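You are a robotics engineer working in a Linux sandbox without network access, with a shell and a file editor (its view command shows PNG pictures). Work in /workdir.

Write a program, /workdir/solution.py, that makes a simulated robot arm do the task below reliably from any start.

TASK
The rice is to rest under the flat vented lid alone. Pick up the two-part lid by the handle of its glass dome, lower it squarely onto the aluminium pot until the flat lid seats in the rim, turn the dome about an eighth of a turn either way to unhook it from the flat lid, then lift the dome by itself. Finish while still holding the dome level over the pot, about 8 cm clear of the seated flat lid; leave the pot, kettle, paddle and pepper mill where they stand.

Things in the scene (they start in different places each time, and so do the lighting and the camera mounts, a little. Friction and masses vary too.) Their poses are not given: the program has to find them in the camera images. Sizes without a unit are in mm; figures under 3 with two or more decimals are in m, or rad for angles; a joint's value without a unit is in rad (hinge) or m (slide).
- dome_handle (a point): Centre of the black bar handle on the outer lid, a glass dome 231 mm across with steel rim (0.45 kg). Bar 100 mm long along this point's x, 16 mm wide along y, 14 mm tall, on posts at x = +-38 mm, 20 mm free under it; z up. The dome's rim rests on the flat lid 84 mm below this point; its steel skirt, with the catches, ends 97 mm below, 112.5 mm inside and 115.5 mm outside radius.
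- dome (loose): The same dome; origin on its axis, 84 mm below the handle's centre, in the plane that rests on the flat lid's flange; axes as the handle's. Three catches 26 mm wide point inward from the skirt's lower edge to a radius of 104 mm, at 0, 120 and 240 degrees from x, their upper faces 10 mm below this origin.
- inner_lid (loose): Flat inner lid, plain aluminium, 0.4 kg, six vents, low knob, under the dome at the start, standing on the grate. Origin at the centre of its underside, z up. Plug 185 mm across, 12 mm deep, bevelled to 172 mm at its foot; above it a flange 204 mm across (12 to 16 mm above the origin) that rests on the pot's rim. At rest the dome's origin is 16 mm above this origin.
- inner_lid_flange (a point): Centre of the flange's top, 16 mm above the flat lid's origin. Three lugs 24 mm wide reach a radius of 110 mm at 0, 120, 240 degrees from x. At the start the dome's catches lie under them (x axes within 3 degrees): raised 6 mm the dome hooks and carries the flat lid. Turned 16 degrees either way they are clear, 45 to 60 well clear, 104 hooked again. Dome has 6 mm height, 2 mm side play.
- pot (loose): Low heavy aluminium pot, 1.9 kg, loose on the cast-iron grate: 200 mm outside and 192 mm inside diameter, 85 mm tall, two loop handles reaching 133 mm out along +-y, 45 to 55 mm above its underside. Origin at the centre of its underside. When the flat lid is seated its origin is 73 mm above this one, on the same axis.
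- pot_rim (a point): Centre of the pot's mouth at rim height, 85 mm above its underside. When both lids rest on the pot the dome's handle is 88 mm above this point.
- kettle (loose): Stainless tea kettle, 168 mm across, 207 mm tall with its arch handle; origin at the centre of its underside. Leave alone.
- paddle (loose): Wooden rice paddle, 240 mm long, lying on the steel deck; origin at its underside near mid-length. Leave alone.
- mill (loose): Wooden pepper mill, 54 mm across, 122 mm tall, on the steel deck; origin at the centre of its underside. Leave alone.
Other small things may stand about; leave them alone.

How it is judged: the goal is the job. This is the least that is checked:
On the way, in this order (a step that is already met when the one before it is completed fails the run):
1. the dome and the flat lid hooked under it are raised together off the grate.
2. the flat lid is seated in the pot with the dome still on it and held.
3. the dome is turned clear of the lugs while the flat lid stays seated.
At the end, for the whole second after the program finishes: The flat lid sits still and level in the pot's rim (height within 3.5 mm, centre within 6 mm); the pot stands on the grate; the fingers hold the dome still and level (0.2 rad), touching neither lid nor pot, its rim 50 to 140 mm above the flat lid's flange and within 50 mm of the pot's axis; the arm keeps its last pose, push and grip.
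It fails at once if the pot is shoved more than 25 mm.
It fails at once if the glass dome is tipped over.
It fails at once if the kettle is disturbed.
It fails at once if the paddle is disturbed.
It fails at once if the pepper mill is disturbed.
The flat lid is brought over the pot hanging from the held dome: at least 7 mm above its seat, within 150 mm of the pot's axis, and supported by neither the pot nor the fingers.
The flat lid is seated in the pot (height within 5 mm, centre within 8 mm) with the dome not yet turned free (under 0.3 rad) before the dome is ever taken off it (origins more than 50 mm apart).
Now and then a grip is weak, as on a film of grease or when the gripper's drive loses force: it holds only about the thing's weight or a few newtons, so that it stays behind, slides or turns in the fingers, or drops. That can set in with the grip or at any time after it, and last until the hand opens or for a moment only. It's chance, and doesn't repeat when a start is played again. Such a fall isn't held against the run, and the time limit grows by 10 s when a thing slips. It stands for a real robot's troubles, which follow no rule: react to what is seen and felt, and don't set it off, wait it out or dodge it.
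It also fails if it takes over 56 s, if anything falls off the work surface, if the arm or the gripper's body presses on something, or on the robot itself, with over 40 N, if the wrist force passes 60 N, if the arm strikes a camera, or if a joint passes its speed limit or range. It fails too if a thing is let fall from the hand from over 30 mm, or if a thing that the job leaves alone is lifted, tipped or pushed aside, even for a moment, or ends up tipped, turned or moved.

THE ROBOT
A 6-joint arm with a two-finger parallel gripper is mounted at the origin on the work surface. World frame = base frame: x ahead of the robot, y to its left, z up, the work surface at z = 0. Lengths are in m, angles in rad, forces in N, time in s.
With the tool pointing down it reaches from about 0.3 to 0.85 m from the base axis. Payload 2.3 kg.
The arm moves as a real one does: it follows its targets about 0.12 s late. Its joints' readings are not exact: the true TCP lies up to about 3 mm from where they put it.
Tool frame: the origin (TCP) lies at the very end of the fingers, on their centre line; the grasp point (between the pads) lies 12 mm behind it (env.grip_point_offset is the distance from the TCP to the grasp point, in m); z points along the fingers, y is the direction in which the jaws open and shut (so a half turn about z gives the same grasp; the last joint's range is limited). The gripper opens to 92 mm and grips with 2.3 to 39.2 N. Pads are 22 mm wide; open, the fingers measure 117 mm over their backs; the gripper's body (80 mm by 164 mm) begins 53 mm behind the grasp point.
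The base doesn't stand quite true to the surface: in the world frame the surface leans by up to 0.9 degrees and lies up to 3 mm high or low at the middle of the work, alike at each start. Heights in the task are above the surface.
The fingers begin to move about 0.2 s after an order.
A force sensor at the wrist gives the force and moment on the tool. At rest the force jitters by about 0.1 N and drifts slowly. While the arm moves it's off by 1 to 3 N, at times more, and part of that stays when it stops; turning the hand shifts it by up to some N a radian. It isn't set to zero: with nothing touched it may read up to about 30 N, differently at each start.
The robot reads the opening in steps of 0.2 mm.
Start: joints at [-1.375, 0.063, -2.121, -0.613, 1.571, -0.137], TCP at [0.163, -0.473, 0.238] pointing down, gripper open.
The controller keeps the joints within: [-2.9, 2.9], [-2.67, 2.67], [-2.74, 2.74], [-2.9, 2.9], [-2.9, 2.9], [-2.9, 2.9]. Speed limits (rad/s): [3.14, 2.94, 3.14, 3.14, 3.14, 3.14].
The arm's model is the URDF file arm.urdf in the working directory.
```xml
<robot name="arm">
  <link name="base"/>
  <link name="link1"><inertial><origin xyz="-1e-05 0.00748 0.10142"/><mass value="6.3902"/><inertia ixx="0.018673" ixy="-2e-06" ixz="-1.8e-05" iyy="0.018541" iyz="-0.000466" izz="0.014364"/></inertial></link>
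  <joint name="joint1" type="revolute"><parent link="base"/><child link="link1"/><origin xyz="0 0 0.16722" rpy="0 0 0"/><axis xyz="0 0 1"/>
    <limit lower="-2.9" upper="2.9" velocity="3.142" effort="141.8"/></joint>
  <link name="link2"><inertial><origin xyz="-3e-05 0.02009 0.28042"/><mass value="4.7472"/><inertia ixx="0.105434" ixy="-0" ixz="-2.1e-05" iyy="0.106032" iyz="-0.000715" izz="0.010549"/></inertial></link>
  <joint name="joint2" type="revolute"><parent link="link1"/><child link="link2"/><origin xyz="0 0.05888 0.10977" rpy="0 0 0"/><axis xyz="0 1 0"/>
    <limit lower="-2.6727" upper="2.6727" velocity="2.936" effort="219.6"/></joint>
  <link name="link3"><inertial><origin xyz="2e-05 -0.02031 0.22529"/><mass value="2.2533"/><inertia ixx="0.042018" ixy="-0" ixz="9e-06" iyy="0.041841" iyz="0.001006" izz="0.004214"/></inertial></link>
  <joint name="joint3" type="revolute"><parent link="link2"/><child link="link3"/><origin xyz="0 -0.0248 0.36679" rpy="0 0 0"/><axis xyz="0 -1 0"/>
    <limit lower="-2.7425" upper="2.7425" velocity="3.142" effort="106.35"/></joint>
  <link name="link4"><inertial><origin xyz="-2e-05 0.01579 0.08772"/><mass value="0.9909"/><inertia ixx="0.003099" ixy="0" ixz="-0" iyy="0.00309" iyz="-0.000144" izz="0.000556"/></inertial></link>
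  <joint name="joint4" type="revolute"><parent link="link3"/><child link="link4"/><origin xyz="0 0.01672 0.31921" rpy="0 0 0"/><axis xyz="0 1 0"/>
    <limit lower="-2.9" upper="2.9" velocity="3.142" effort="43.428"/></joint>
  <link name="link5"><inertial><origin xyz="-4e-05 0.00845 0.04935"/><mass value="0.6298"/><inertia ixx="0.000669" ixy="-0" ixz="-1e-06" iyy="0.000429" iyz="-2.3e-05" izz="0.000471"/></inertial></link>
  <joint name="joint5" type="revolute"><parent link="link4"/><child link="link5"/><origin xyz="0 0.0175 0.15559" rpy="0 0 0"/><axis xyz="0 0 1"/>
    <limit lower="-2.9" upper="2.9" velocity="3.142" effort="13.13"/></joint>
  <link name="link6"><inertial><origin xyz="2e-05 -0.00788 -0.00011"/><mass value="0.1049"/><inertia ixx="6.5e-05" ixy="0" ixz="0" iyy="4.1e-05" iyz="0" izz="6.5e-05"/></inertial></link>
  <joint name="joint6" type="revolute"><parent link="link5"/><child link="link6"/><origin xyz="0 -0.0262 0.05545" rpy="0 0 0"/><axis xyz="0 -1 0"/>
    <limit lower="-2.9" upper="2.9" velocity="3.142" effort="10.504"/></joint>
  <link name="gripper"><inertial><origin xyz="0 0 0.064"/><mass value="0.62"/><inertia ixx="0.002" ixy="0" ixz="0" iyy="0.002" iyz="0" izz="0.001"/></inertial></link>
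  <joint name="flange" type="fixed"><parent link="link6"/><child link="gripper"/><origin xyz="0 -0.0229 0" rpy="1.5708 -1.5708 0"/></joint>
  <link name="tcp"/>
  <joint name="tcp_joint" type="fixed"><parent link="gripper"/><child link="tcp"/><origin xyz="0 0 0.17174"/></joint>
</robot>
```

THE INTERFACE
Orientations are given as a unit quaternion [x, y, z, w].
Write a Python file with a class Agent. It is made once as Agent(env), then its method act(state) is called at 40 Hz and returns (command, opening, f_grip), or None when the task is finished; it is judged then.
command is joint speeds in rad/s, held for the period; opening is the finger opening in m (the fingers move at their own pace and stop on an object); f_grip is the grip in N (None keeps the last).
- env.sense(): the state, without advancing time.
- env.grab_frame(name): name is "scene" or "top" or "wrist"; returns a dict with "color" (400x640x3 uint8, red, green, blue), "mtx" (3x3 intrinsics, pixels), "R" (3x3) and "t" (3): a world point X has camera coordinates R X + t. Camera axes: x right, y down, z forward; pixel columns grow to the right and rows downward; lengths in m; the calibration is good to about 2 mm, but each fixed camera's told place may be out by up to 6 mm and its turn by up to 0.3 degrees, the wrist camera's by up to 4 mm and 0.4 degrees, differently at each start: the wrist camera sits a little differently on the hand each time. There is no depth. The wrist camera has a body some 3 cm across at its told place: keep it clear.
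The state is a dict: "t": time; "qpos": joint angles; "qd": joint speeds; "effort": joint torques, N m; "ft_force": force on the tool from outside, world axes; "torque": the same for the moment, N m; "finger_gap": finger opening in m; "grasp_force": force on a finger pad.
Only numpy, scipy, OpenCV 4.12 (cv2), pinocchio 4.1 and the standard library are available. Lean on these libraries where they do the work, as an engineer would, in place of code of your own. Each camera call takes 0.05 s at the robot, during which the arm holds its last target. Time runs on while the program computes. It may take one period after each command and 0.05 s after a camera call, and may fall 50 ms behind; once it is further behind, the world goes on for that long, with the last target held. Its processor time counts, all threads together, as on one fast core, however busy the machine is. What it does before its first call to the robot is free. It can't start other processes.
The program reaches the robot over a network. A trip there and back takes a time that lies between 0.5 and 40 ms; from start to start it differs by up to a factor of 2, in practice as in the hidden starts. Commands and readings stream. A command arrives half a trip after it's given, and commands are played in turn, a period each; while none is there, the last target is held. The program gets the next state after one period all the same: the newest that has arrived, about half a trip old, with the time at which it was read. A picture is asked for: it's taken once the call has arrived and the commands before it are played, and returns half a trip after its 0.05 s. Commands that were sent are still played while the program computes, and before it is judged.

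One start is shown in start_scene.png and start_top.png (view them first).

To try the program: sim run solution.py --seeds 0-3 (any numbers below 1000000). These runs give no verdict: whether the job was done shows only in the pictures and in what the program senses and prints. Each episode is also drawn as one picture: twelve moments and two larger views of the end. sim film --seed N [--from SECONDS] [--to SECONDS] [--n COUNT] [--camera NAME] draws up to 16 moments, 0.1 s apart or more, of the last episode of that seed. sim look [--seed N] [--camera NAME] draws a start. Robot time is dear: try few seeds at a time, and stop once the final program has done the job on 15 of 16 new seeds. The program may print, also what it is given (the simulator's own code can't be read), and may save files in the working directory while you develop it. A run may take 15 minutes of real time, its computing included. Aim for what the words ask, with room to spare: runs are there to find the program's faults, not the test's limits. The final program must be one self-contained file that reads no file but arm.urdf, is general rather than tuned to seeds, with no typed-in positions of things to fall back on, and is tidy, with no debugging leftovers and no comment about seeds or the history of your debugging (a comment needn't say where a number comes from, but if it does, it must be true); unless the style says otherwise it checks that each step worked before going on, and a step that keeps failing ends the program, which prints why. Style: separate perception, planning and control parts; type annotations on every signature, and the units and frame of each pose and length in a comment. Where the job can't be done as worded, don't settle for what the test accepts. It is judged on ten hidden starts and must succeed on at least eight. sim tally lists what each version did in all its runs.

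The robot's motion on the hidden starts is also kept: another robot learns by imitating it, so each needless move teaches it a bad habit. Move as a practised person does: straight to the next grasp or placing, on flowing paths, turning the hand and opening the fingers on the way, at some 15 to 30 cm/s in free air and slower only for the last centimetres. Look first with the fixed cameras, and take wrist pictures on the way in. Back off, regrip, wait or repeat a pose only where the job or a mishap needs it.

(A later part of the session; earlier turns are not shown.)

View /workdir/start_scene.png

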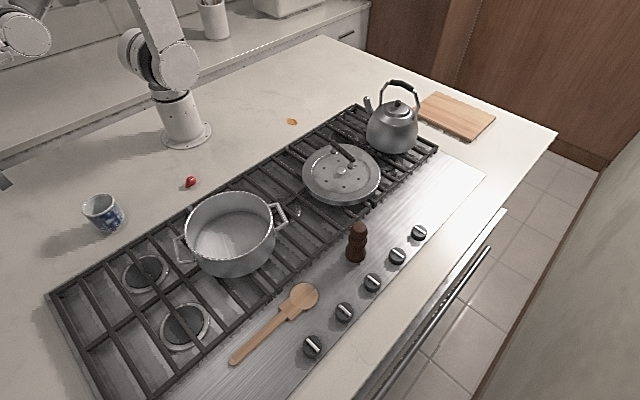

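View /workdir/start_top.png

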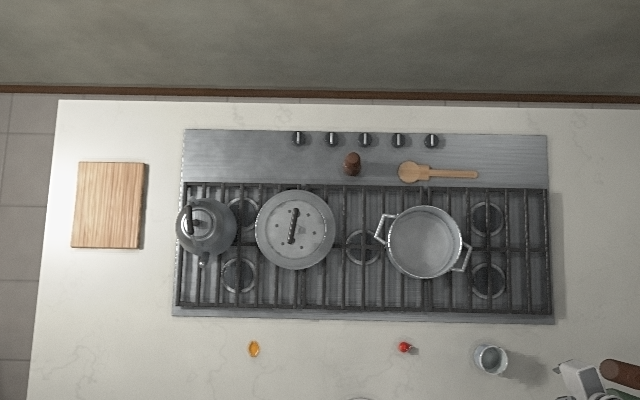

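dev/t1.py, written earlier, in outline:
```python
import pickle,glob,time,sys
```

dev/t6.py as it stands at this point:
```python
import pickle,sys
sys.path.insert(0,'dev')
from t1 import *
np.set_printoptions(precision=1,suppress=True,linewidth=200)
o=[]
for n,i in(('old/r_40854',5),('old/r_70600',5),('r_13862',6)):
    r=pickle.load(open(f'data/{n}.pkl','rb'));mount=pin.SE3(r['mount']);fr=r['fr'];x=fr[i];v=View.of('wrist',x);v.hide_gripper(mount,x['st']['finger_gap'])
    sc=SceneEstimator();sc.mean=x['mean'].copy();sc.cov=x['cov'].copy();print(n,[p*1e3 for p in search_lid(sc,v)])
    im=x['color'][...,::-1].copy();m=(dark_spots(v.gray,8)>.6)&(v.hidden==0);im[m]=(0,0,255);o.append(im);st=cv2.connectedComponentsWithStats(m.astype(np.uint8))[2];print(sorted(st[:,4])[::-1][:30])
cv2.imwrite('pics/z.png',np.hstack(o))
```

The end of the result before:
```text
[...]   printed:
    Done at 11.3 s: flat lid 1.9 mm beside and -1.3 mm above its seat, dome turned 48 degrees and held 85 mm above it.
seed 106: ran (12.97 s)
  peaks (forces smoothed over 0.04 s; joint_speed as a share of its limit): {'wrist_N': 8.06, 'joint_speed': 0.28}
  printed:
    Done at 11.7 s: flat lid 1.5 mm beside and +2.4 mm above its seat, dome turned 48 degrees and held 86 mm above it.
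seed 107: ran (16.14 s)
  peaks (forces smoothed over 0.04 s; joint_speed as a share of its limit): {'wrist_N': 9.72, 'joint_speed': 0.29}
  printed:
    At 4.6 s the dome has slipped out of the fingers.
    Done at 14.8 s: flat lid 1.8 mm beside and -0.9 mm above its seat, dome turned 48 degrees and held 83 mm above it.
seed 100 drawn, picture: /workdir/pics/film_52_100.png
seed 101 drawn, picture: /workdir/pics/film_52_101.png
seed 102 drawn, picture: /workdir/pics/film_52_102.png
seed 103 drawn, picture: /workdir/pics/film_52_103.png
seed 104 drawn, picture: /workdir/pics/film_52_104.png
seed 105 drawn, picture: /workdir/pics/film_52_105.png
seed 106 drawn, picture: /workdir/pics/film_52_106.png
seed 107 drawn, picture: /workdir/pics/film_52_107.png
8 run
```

```bash
cd /workdir; sim run solution.py --seeds 108-115 | grep -v drawn; python - <<'E'
import cv2,glob,numpy as np
ims=[]
for s in range(100,116):
    im=cv2.imread(sorted(glob.glob(f'pics/film_*_{s}.png'))[-1]);a=im[450:675,900:1200];a=cv2.resize(a[20:170,40:240],(400,300),interpolation=cv2.INTER_CUBIC);b=cv2.resize(im[675:1125,:600],(400,300));c=np.hstack([a,b]);cv2.putText(c,str(s),(5,290),0,.8,(0,0,255),2);ims.append(c)
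for k in (0,1): cv2.imwrite(f'pics/end{k}.png',np.vstack([np.hstack(ims[i:i+2]) for i in range(8*k,8*k+8,2)]))
E
sim tally solution.py
```

View /workdir/pics/end0.png

View /workdir/pics/end1.png

View /workdir/pics/film_52_107.png

```text
seed 108: ran (25.72 s, 0.06 s of it while the program computed)
  peaks (forces smoothed over 0.04 s; joint_speed as a share of its limit): {'wrist_N': 10.63, 'joint_speed': 0.29}
  printed:
    The grip has given, or the flat lid has left its seat; setting the dome back.
    At 13.5 s the grip has weakened or the bar has moved in it.
    The grip has given, or the flat lid has left its seat; setting the dome back.
    At 20.0 s the grip has weakened or the bar has moved in it.
    Done at 24.4 s: flat lid 1.7 mm beside and +1.7 mm above its seat, dome turned 48 degrees and held 85 mm above it.
seed 109: ran (13.5 s)
  peaks (forces smoothed over 0.04 s; joint_speed as a share of its limit): {'wrist_N': 9.05, 'joint_speed': 0.28}
  printed:
    Done at 12.2 s: flat lid 1.5 mm beside and +1.0 mm above its seat, dome turned 48 degrees and held 84 mm above it.
seed 110: ran (13.16 s)
  peaks (forces smoothed over 0.04 s; joint_speed as a share of its limit): {'wrist_N': 9.06, 'joint_speed': 0.29}
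  printed:
    Done at 11.8 s: flat lid 3.1 mm beside and +1.7 mm above its seat, dome turned 48 degrees and held 86 mm above it.
seed 111: ran (12.74 s)
  peaks (forces smoothed over 0.04 s; joint_speed as a share of its limit): {'wrist_N': 9.99, 'joint_speed': 0.29}
  printed:
    Done at 11.4 s: flat lid 1.2 mm beside and -1.2 mm above its seat, dome turned 48 degrees and held 85 mm above it.
seed 112: ran (12.15 s)
  peaks (forces smoothed over 0.04 s; joint_speed as a share of its limit): {'wrist_N': 8.2, 'joint_speed': 0.29}
  printed:
    Done at 10.8 s: flat lid 1.7 mm beside and +0.5 mm above its seat, dome turned 48 degrees and held 85 mm above it.
seed 113: ran (12.27 s)
  peaks (forces smoothed over 0.04 s; joint_speed as a share of its limit): {'wrist_N': 8.27, 'joint_speed': 0.29}
  printed:
    Done at 11.0 s: flat lid 1.7 mm beside and +0.4 mm above its seat, dome turned 48 degrees and held 85 mm above it.
seed 114: ran (13.02 s)
  peaks (forces smoothed over 0.04 s; joint_speed as a share of its limit): {'wrist_N': 8.49, 'joint_speed': 0.29}
  printed:
    Done at 11.7 s: flat lid 1.9 mm beside and +1.2 mm above its seat, dome turned 48 degrees and held 85 mm above it.
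seed 115: ran (13.39 s)
  peaks (forces smoothed over 0.04 s; joint_speed as a share of its limit): {'wrist_N': 8.99, 'joint_speed': 0.29}
  printed:
    Done at 12.1 s: flat lid 1.4 mm beside and +2.0 mm above its seat, dome turned 48 degrees and held 85 mm above it.
8 run
versions 1-11: 33 runs
version 12, dev/f_a.py: 1 runs, on seeds 11; peak wrist force 9 N, highest fall 9 mm, largest shift of a thing to be left alone 1 mm
version 13, dev/f_d.py: 1 runs, on seeds 14; peak wrist force 9 N, highest fall 0 mm, largest shift of a thing to be left alone 0 mm
version 14, dev/f_f.py: 1 runs, on seeds 16; peak wrist force 8 N, highest fall 58 mm, largest shift of a thing to be left alone 0 mm
version 15, dev/f_e.py: 1 runs, on seeds 15; peak wrist force 10 N, highest fall 2 mm, largest shift of a thing to be left alone 0 mm
version 16, dev/f_a.py: 1 runs, on seeds 11; peak wrist force 9 N, highest fall 20 mm, largest shift of a thing to be left alone 1 mm
version 17, dev/f_c.py: 1 runs, on seeds 18; peak wrist force 9 N, highest fall 15 mm, largest shift of a thing to be left alone 0 mm
version 18, dev/f_b.py: 1 runs, on seeds 17; peak wrist force 10 N, highest fall 12 mm, largest shift of a thing to be left alone 8 mm
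version 19, dev/f_b.py: 1 runs, on seeds 17; peak wrist force 10 N, highest fall 12 mm, largest shift of a thing to be left alone 0 mm
version 20, dev/f_a.py: 1 runs, on seeds 11; peak wrist force 18 N, highest fall 20 mm, largest shift of a thing to be left alone 1 mm
version 21, dev/f_c.py: 1 runs, on seeds 19; peak wrist force 9 N, highest fall 17 mm, largest shift of a thing to be left alone 0 mm
version 22, dev/f_a.py: 1 runs, on seeds 20; peak wrist force 9 N, highest fall 0 mm, largest shift of a thing to be left alone 0 mm
version 23, solution.py as it stands: 16 runs, on seeds 100-115; peak wrist force 11 N, highest fall 1 mm, largest shift of a thing to be left alone 1 mm
```

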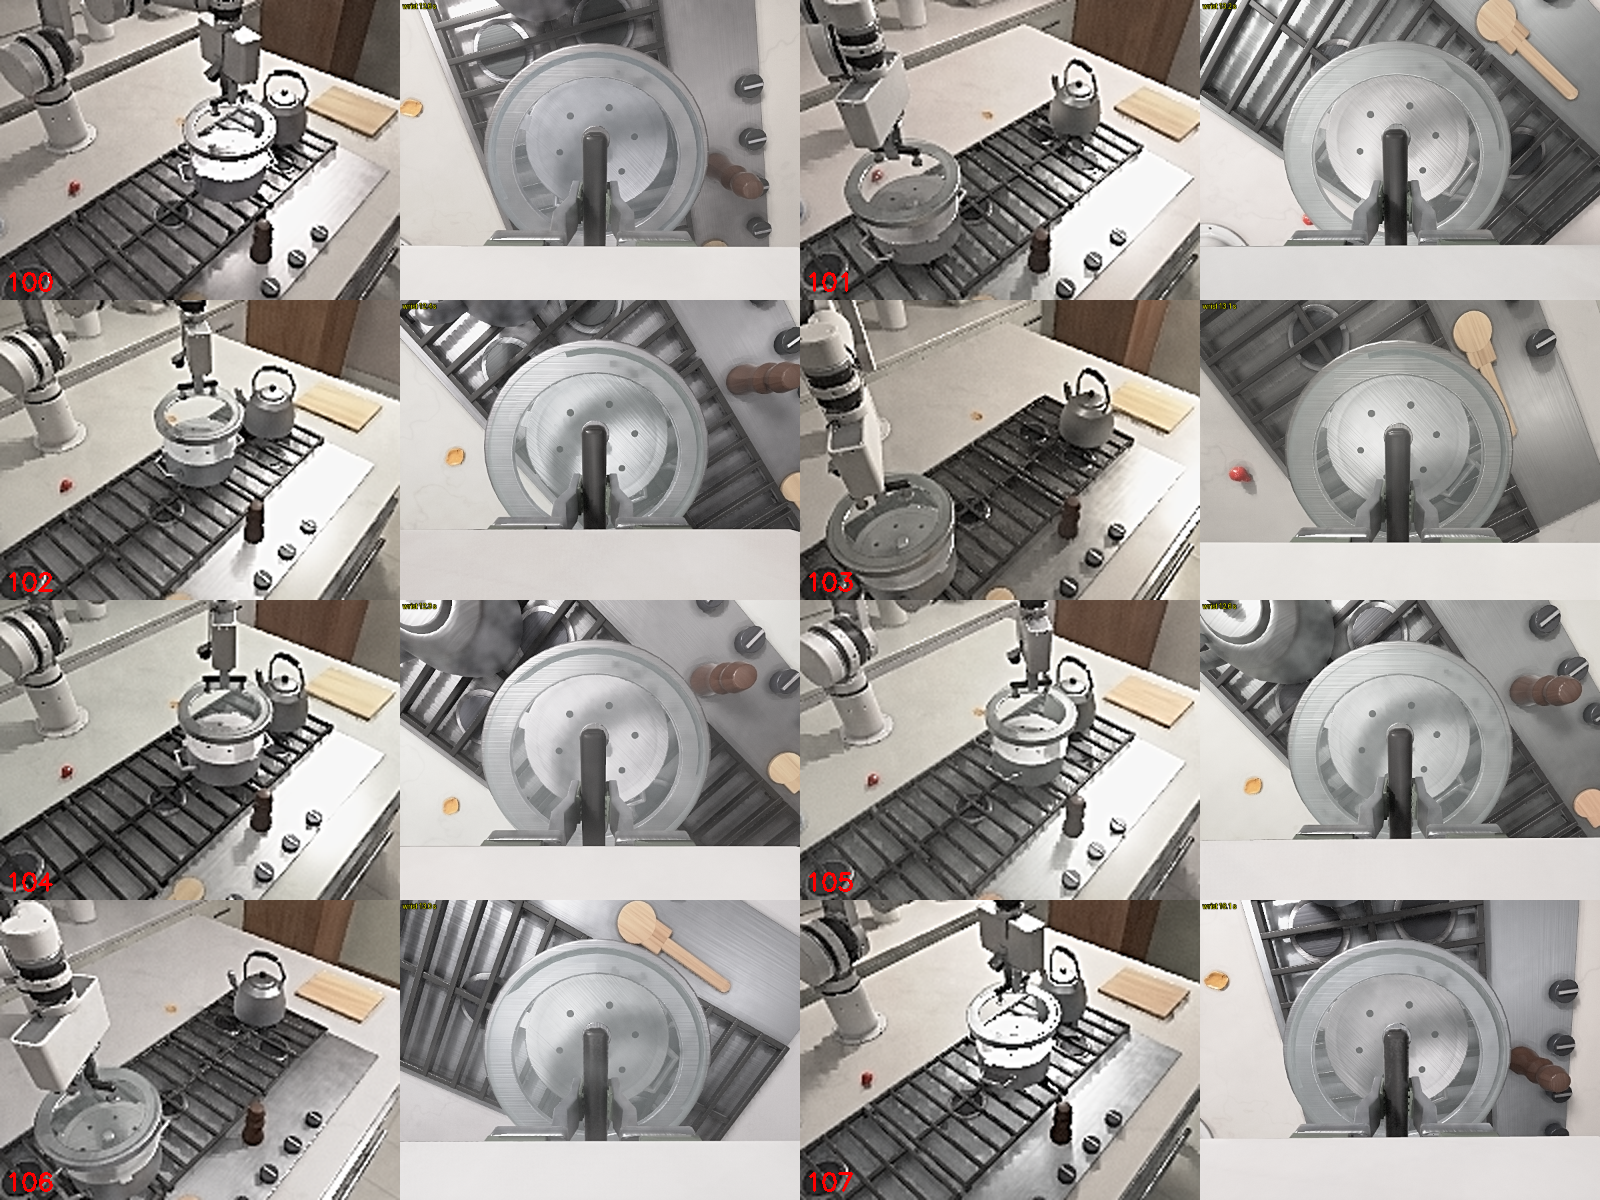

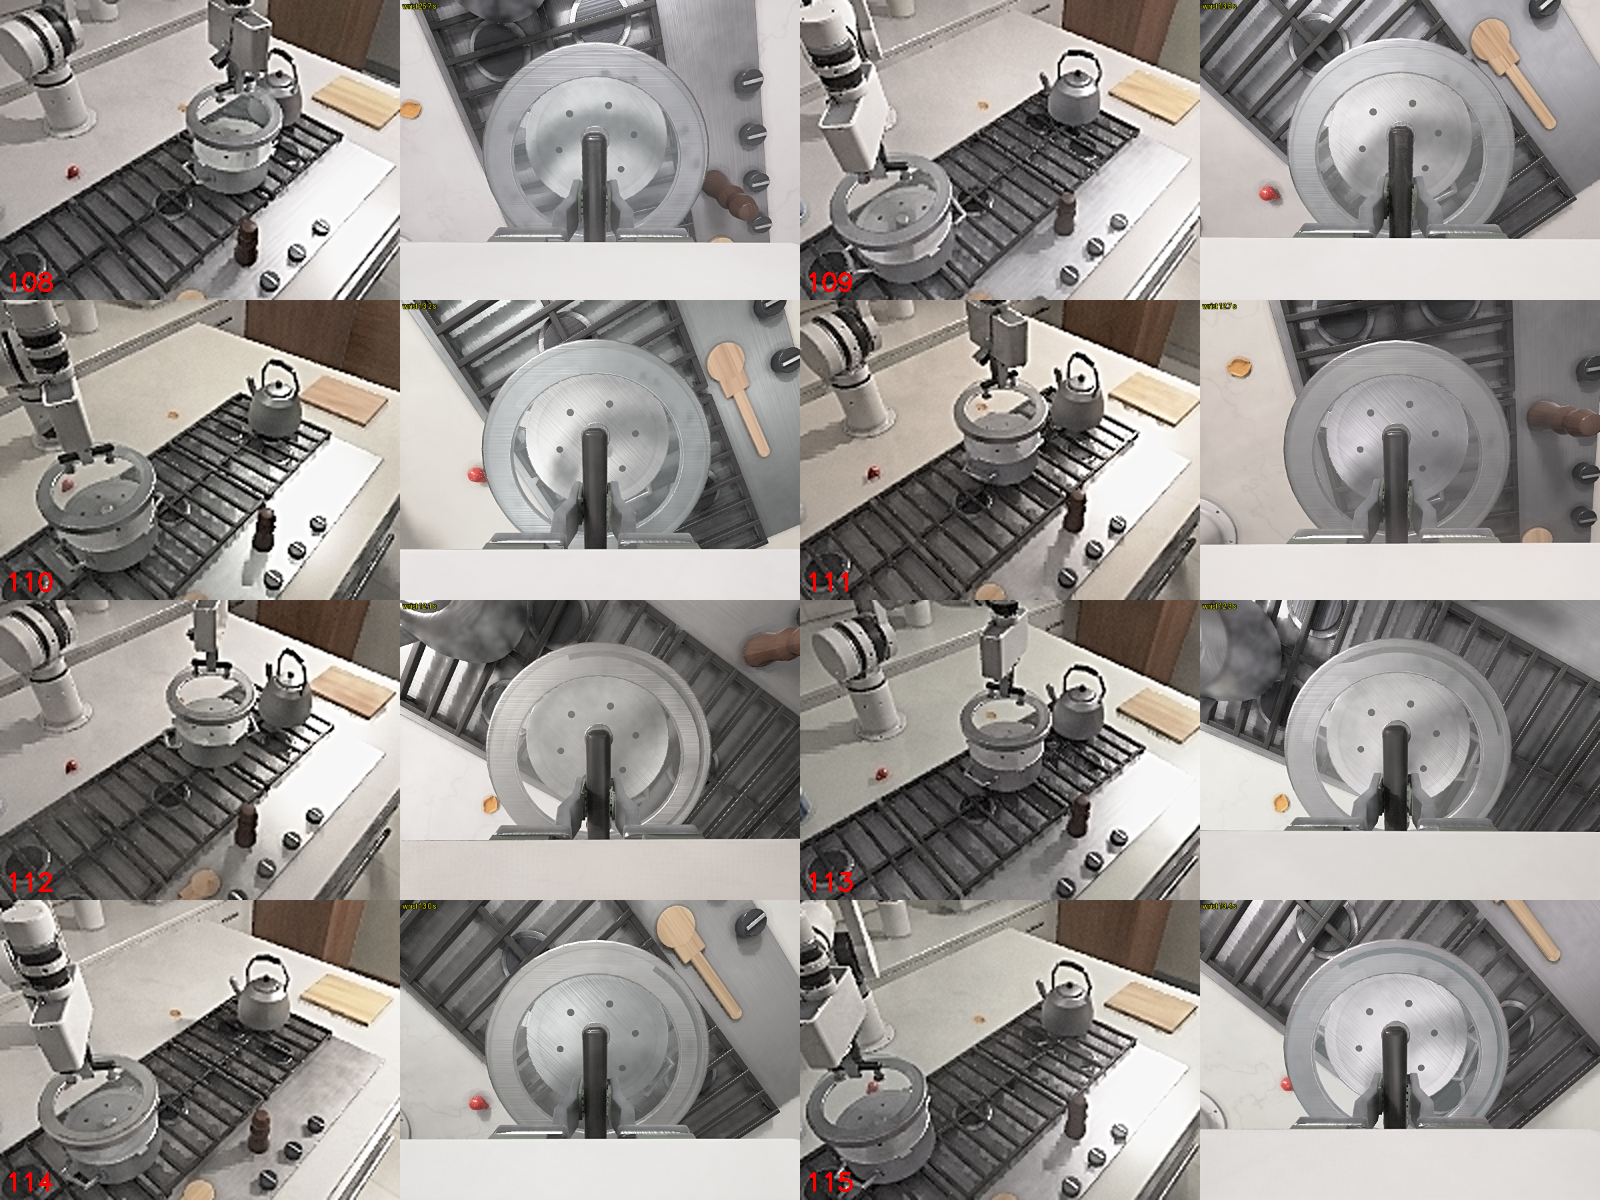

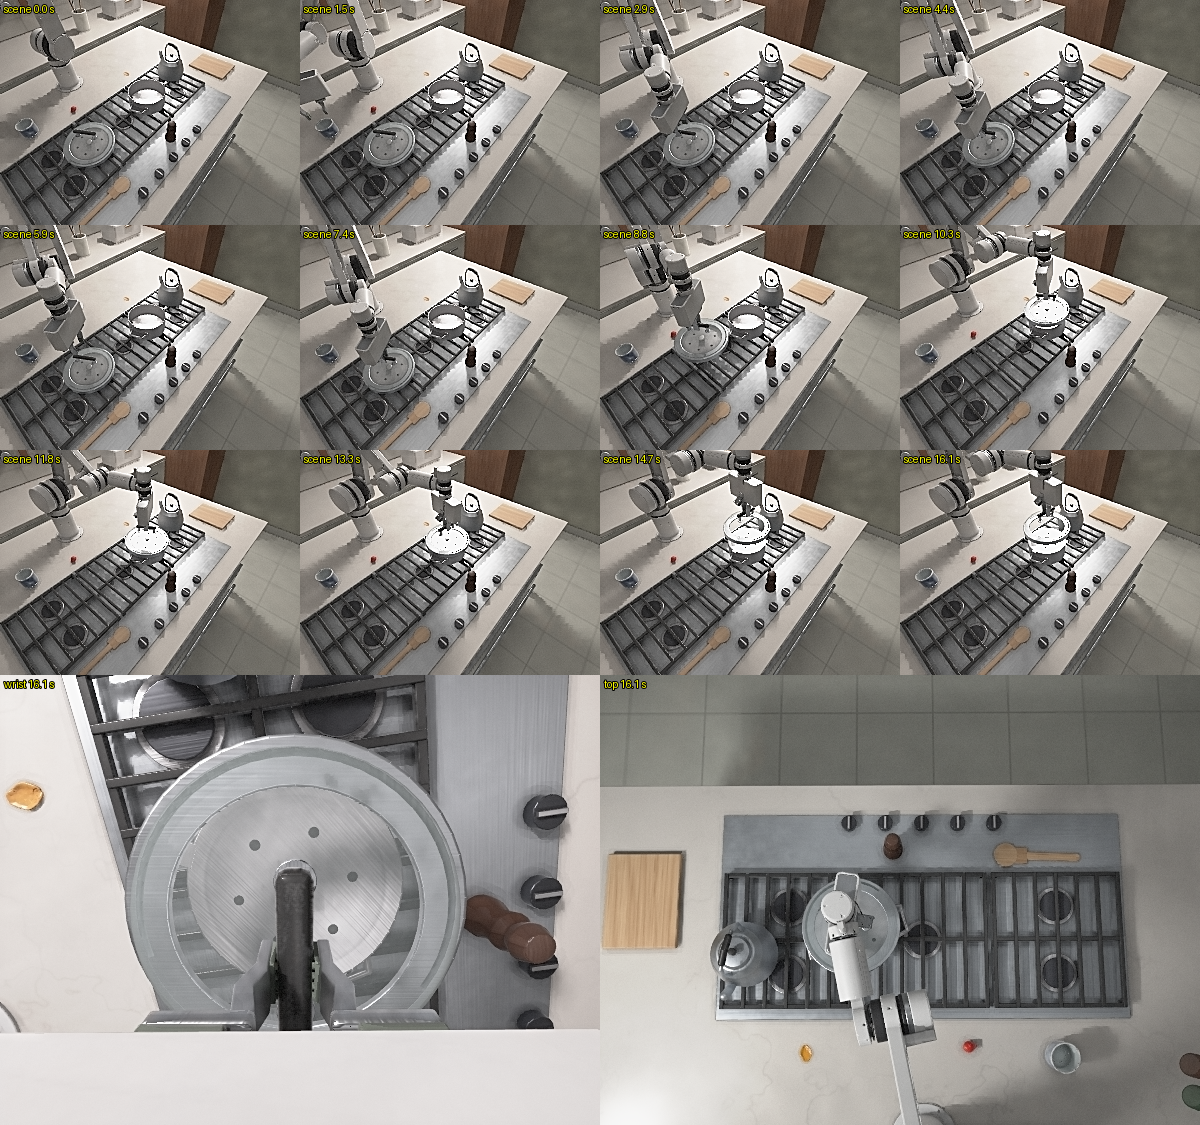

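```bash
cd /workdir; mv data/r_* data/old2/ ; sim run dev/run.py --seeds 108 | grep -v drawn; cat > dev/t6.py <<'E'
import pickle,sys,glob
sys.path.insert(0,'dev')
from t1 import *
r=pickle.load(open(glob.glob('data/r_*')[0],'rb'));fr=r['fr'];o=[]
for i in (7,8):
    x=fr[i];v=View.of('wrist',x);sc=SceneEstimator();sc.mean=fr[i+1]['mean'] if i+1<len(fr) else r['end'];o.append(draw(sc,v,x['color'],['dome','lid'],3)[100:1000,450:1450])
cv2.imwrite('pics/z.png',np.hstack(o))
E
python dev/t6.py
```

View /workdir/pics/z.png

```text
seed 108: ran (12.67 s)
  peaks (forces smoothed over 0.04 s; joint_speed as a share of its limit): {'wrist_N': 9.16, 'joint_speed': 0.29}
  printed:
    3.7 held [ -1.2   0.2 -69.8   2.5   3.3  -1.1] lid 1 -dome [ 0.1 -0.3  0.8 -0.8 -1.1  8.2] -seat [ -63.  -391.2  -67.2    0.2    1.5]
    6.0 held [ -1.5  -0.  -69.6   0.1   8.1  -0. ] lid 1 -dome [ 1.9 -0.6 -5.3 -1.5 -1.7  8.2] -seat [ -22.4 -149.3   44.    -5.5   -0.6]
    8.4 held [ -2.    0.1 -69.3   1.2  13.6  -0.9] lid 1 -dome [ 2.  -0.7  0.4 -1.5 -1.   9.7] -seat [ 1.6 -0.4  1.5 -2.2  1.5]
    9.6 held [ -1.4   0.1 -69.6   1.9   7.8  -0.3] lid 1 -dome [   1.7   -1.9   -2.4   -3.7    1.9 -696.7] -seat [ 2.9 -0.9  1.5  0.7 -0.2]
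    11.4 held [ -0.8  -0.  -70.6  -0.1   2.1  -0.3] lid 1 -dome [  -1.    -0.6  -84.1   -3.3    2.3 -837.9] -seat [ 3.4 -0.8  1.2  1.7 -1.2]
    Done at 11.4 s: flat lid 3.4 mm beside and +1.2 mm above its seat, dome turned 48 degrees and held 84 mm above it.
    /workdir/data/r_61891.pkl
1 run
```

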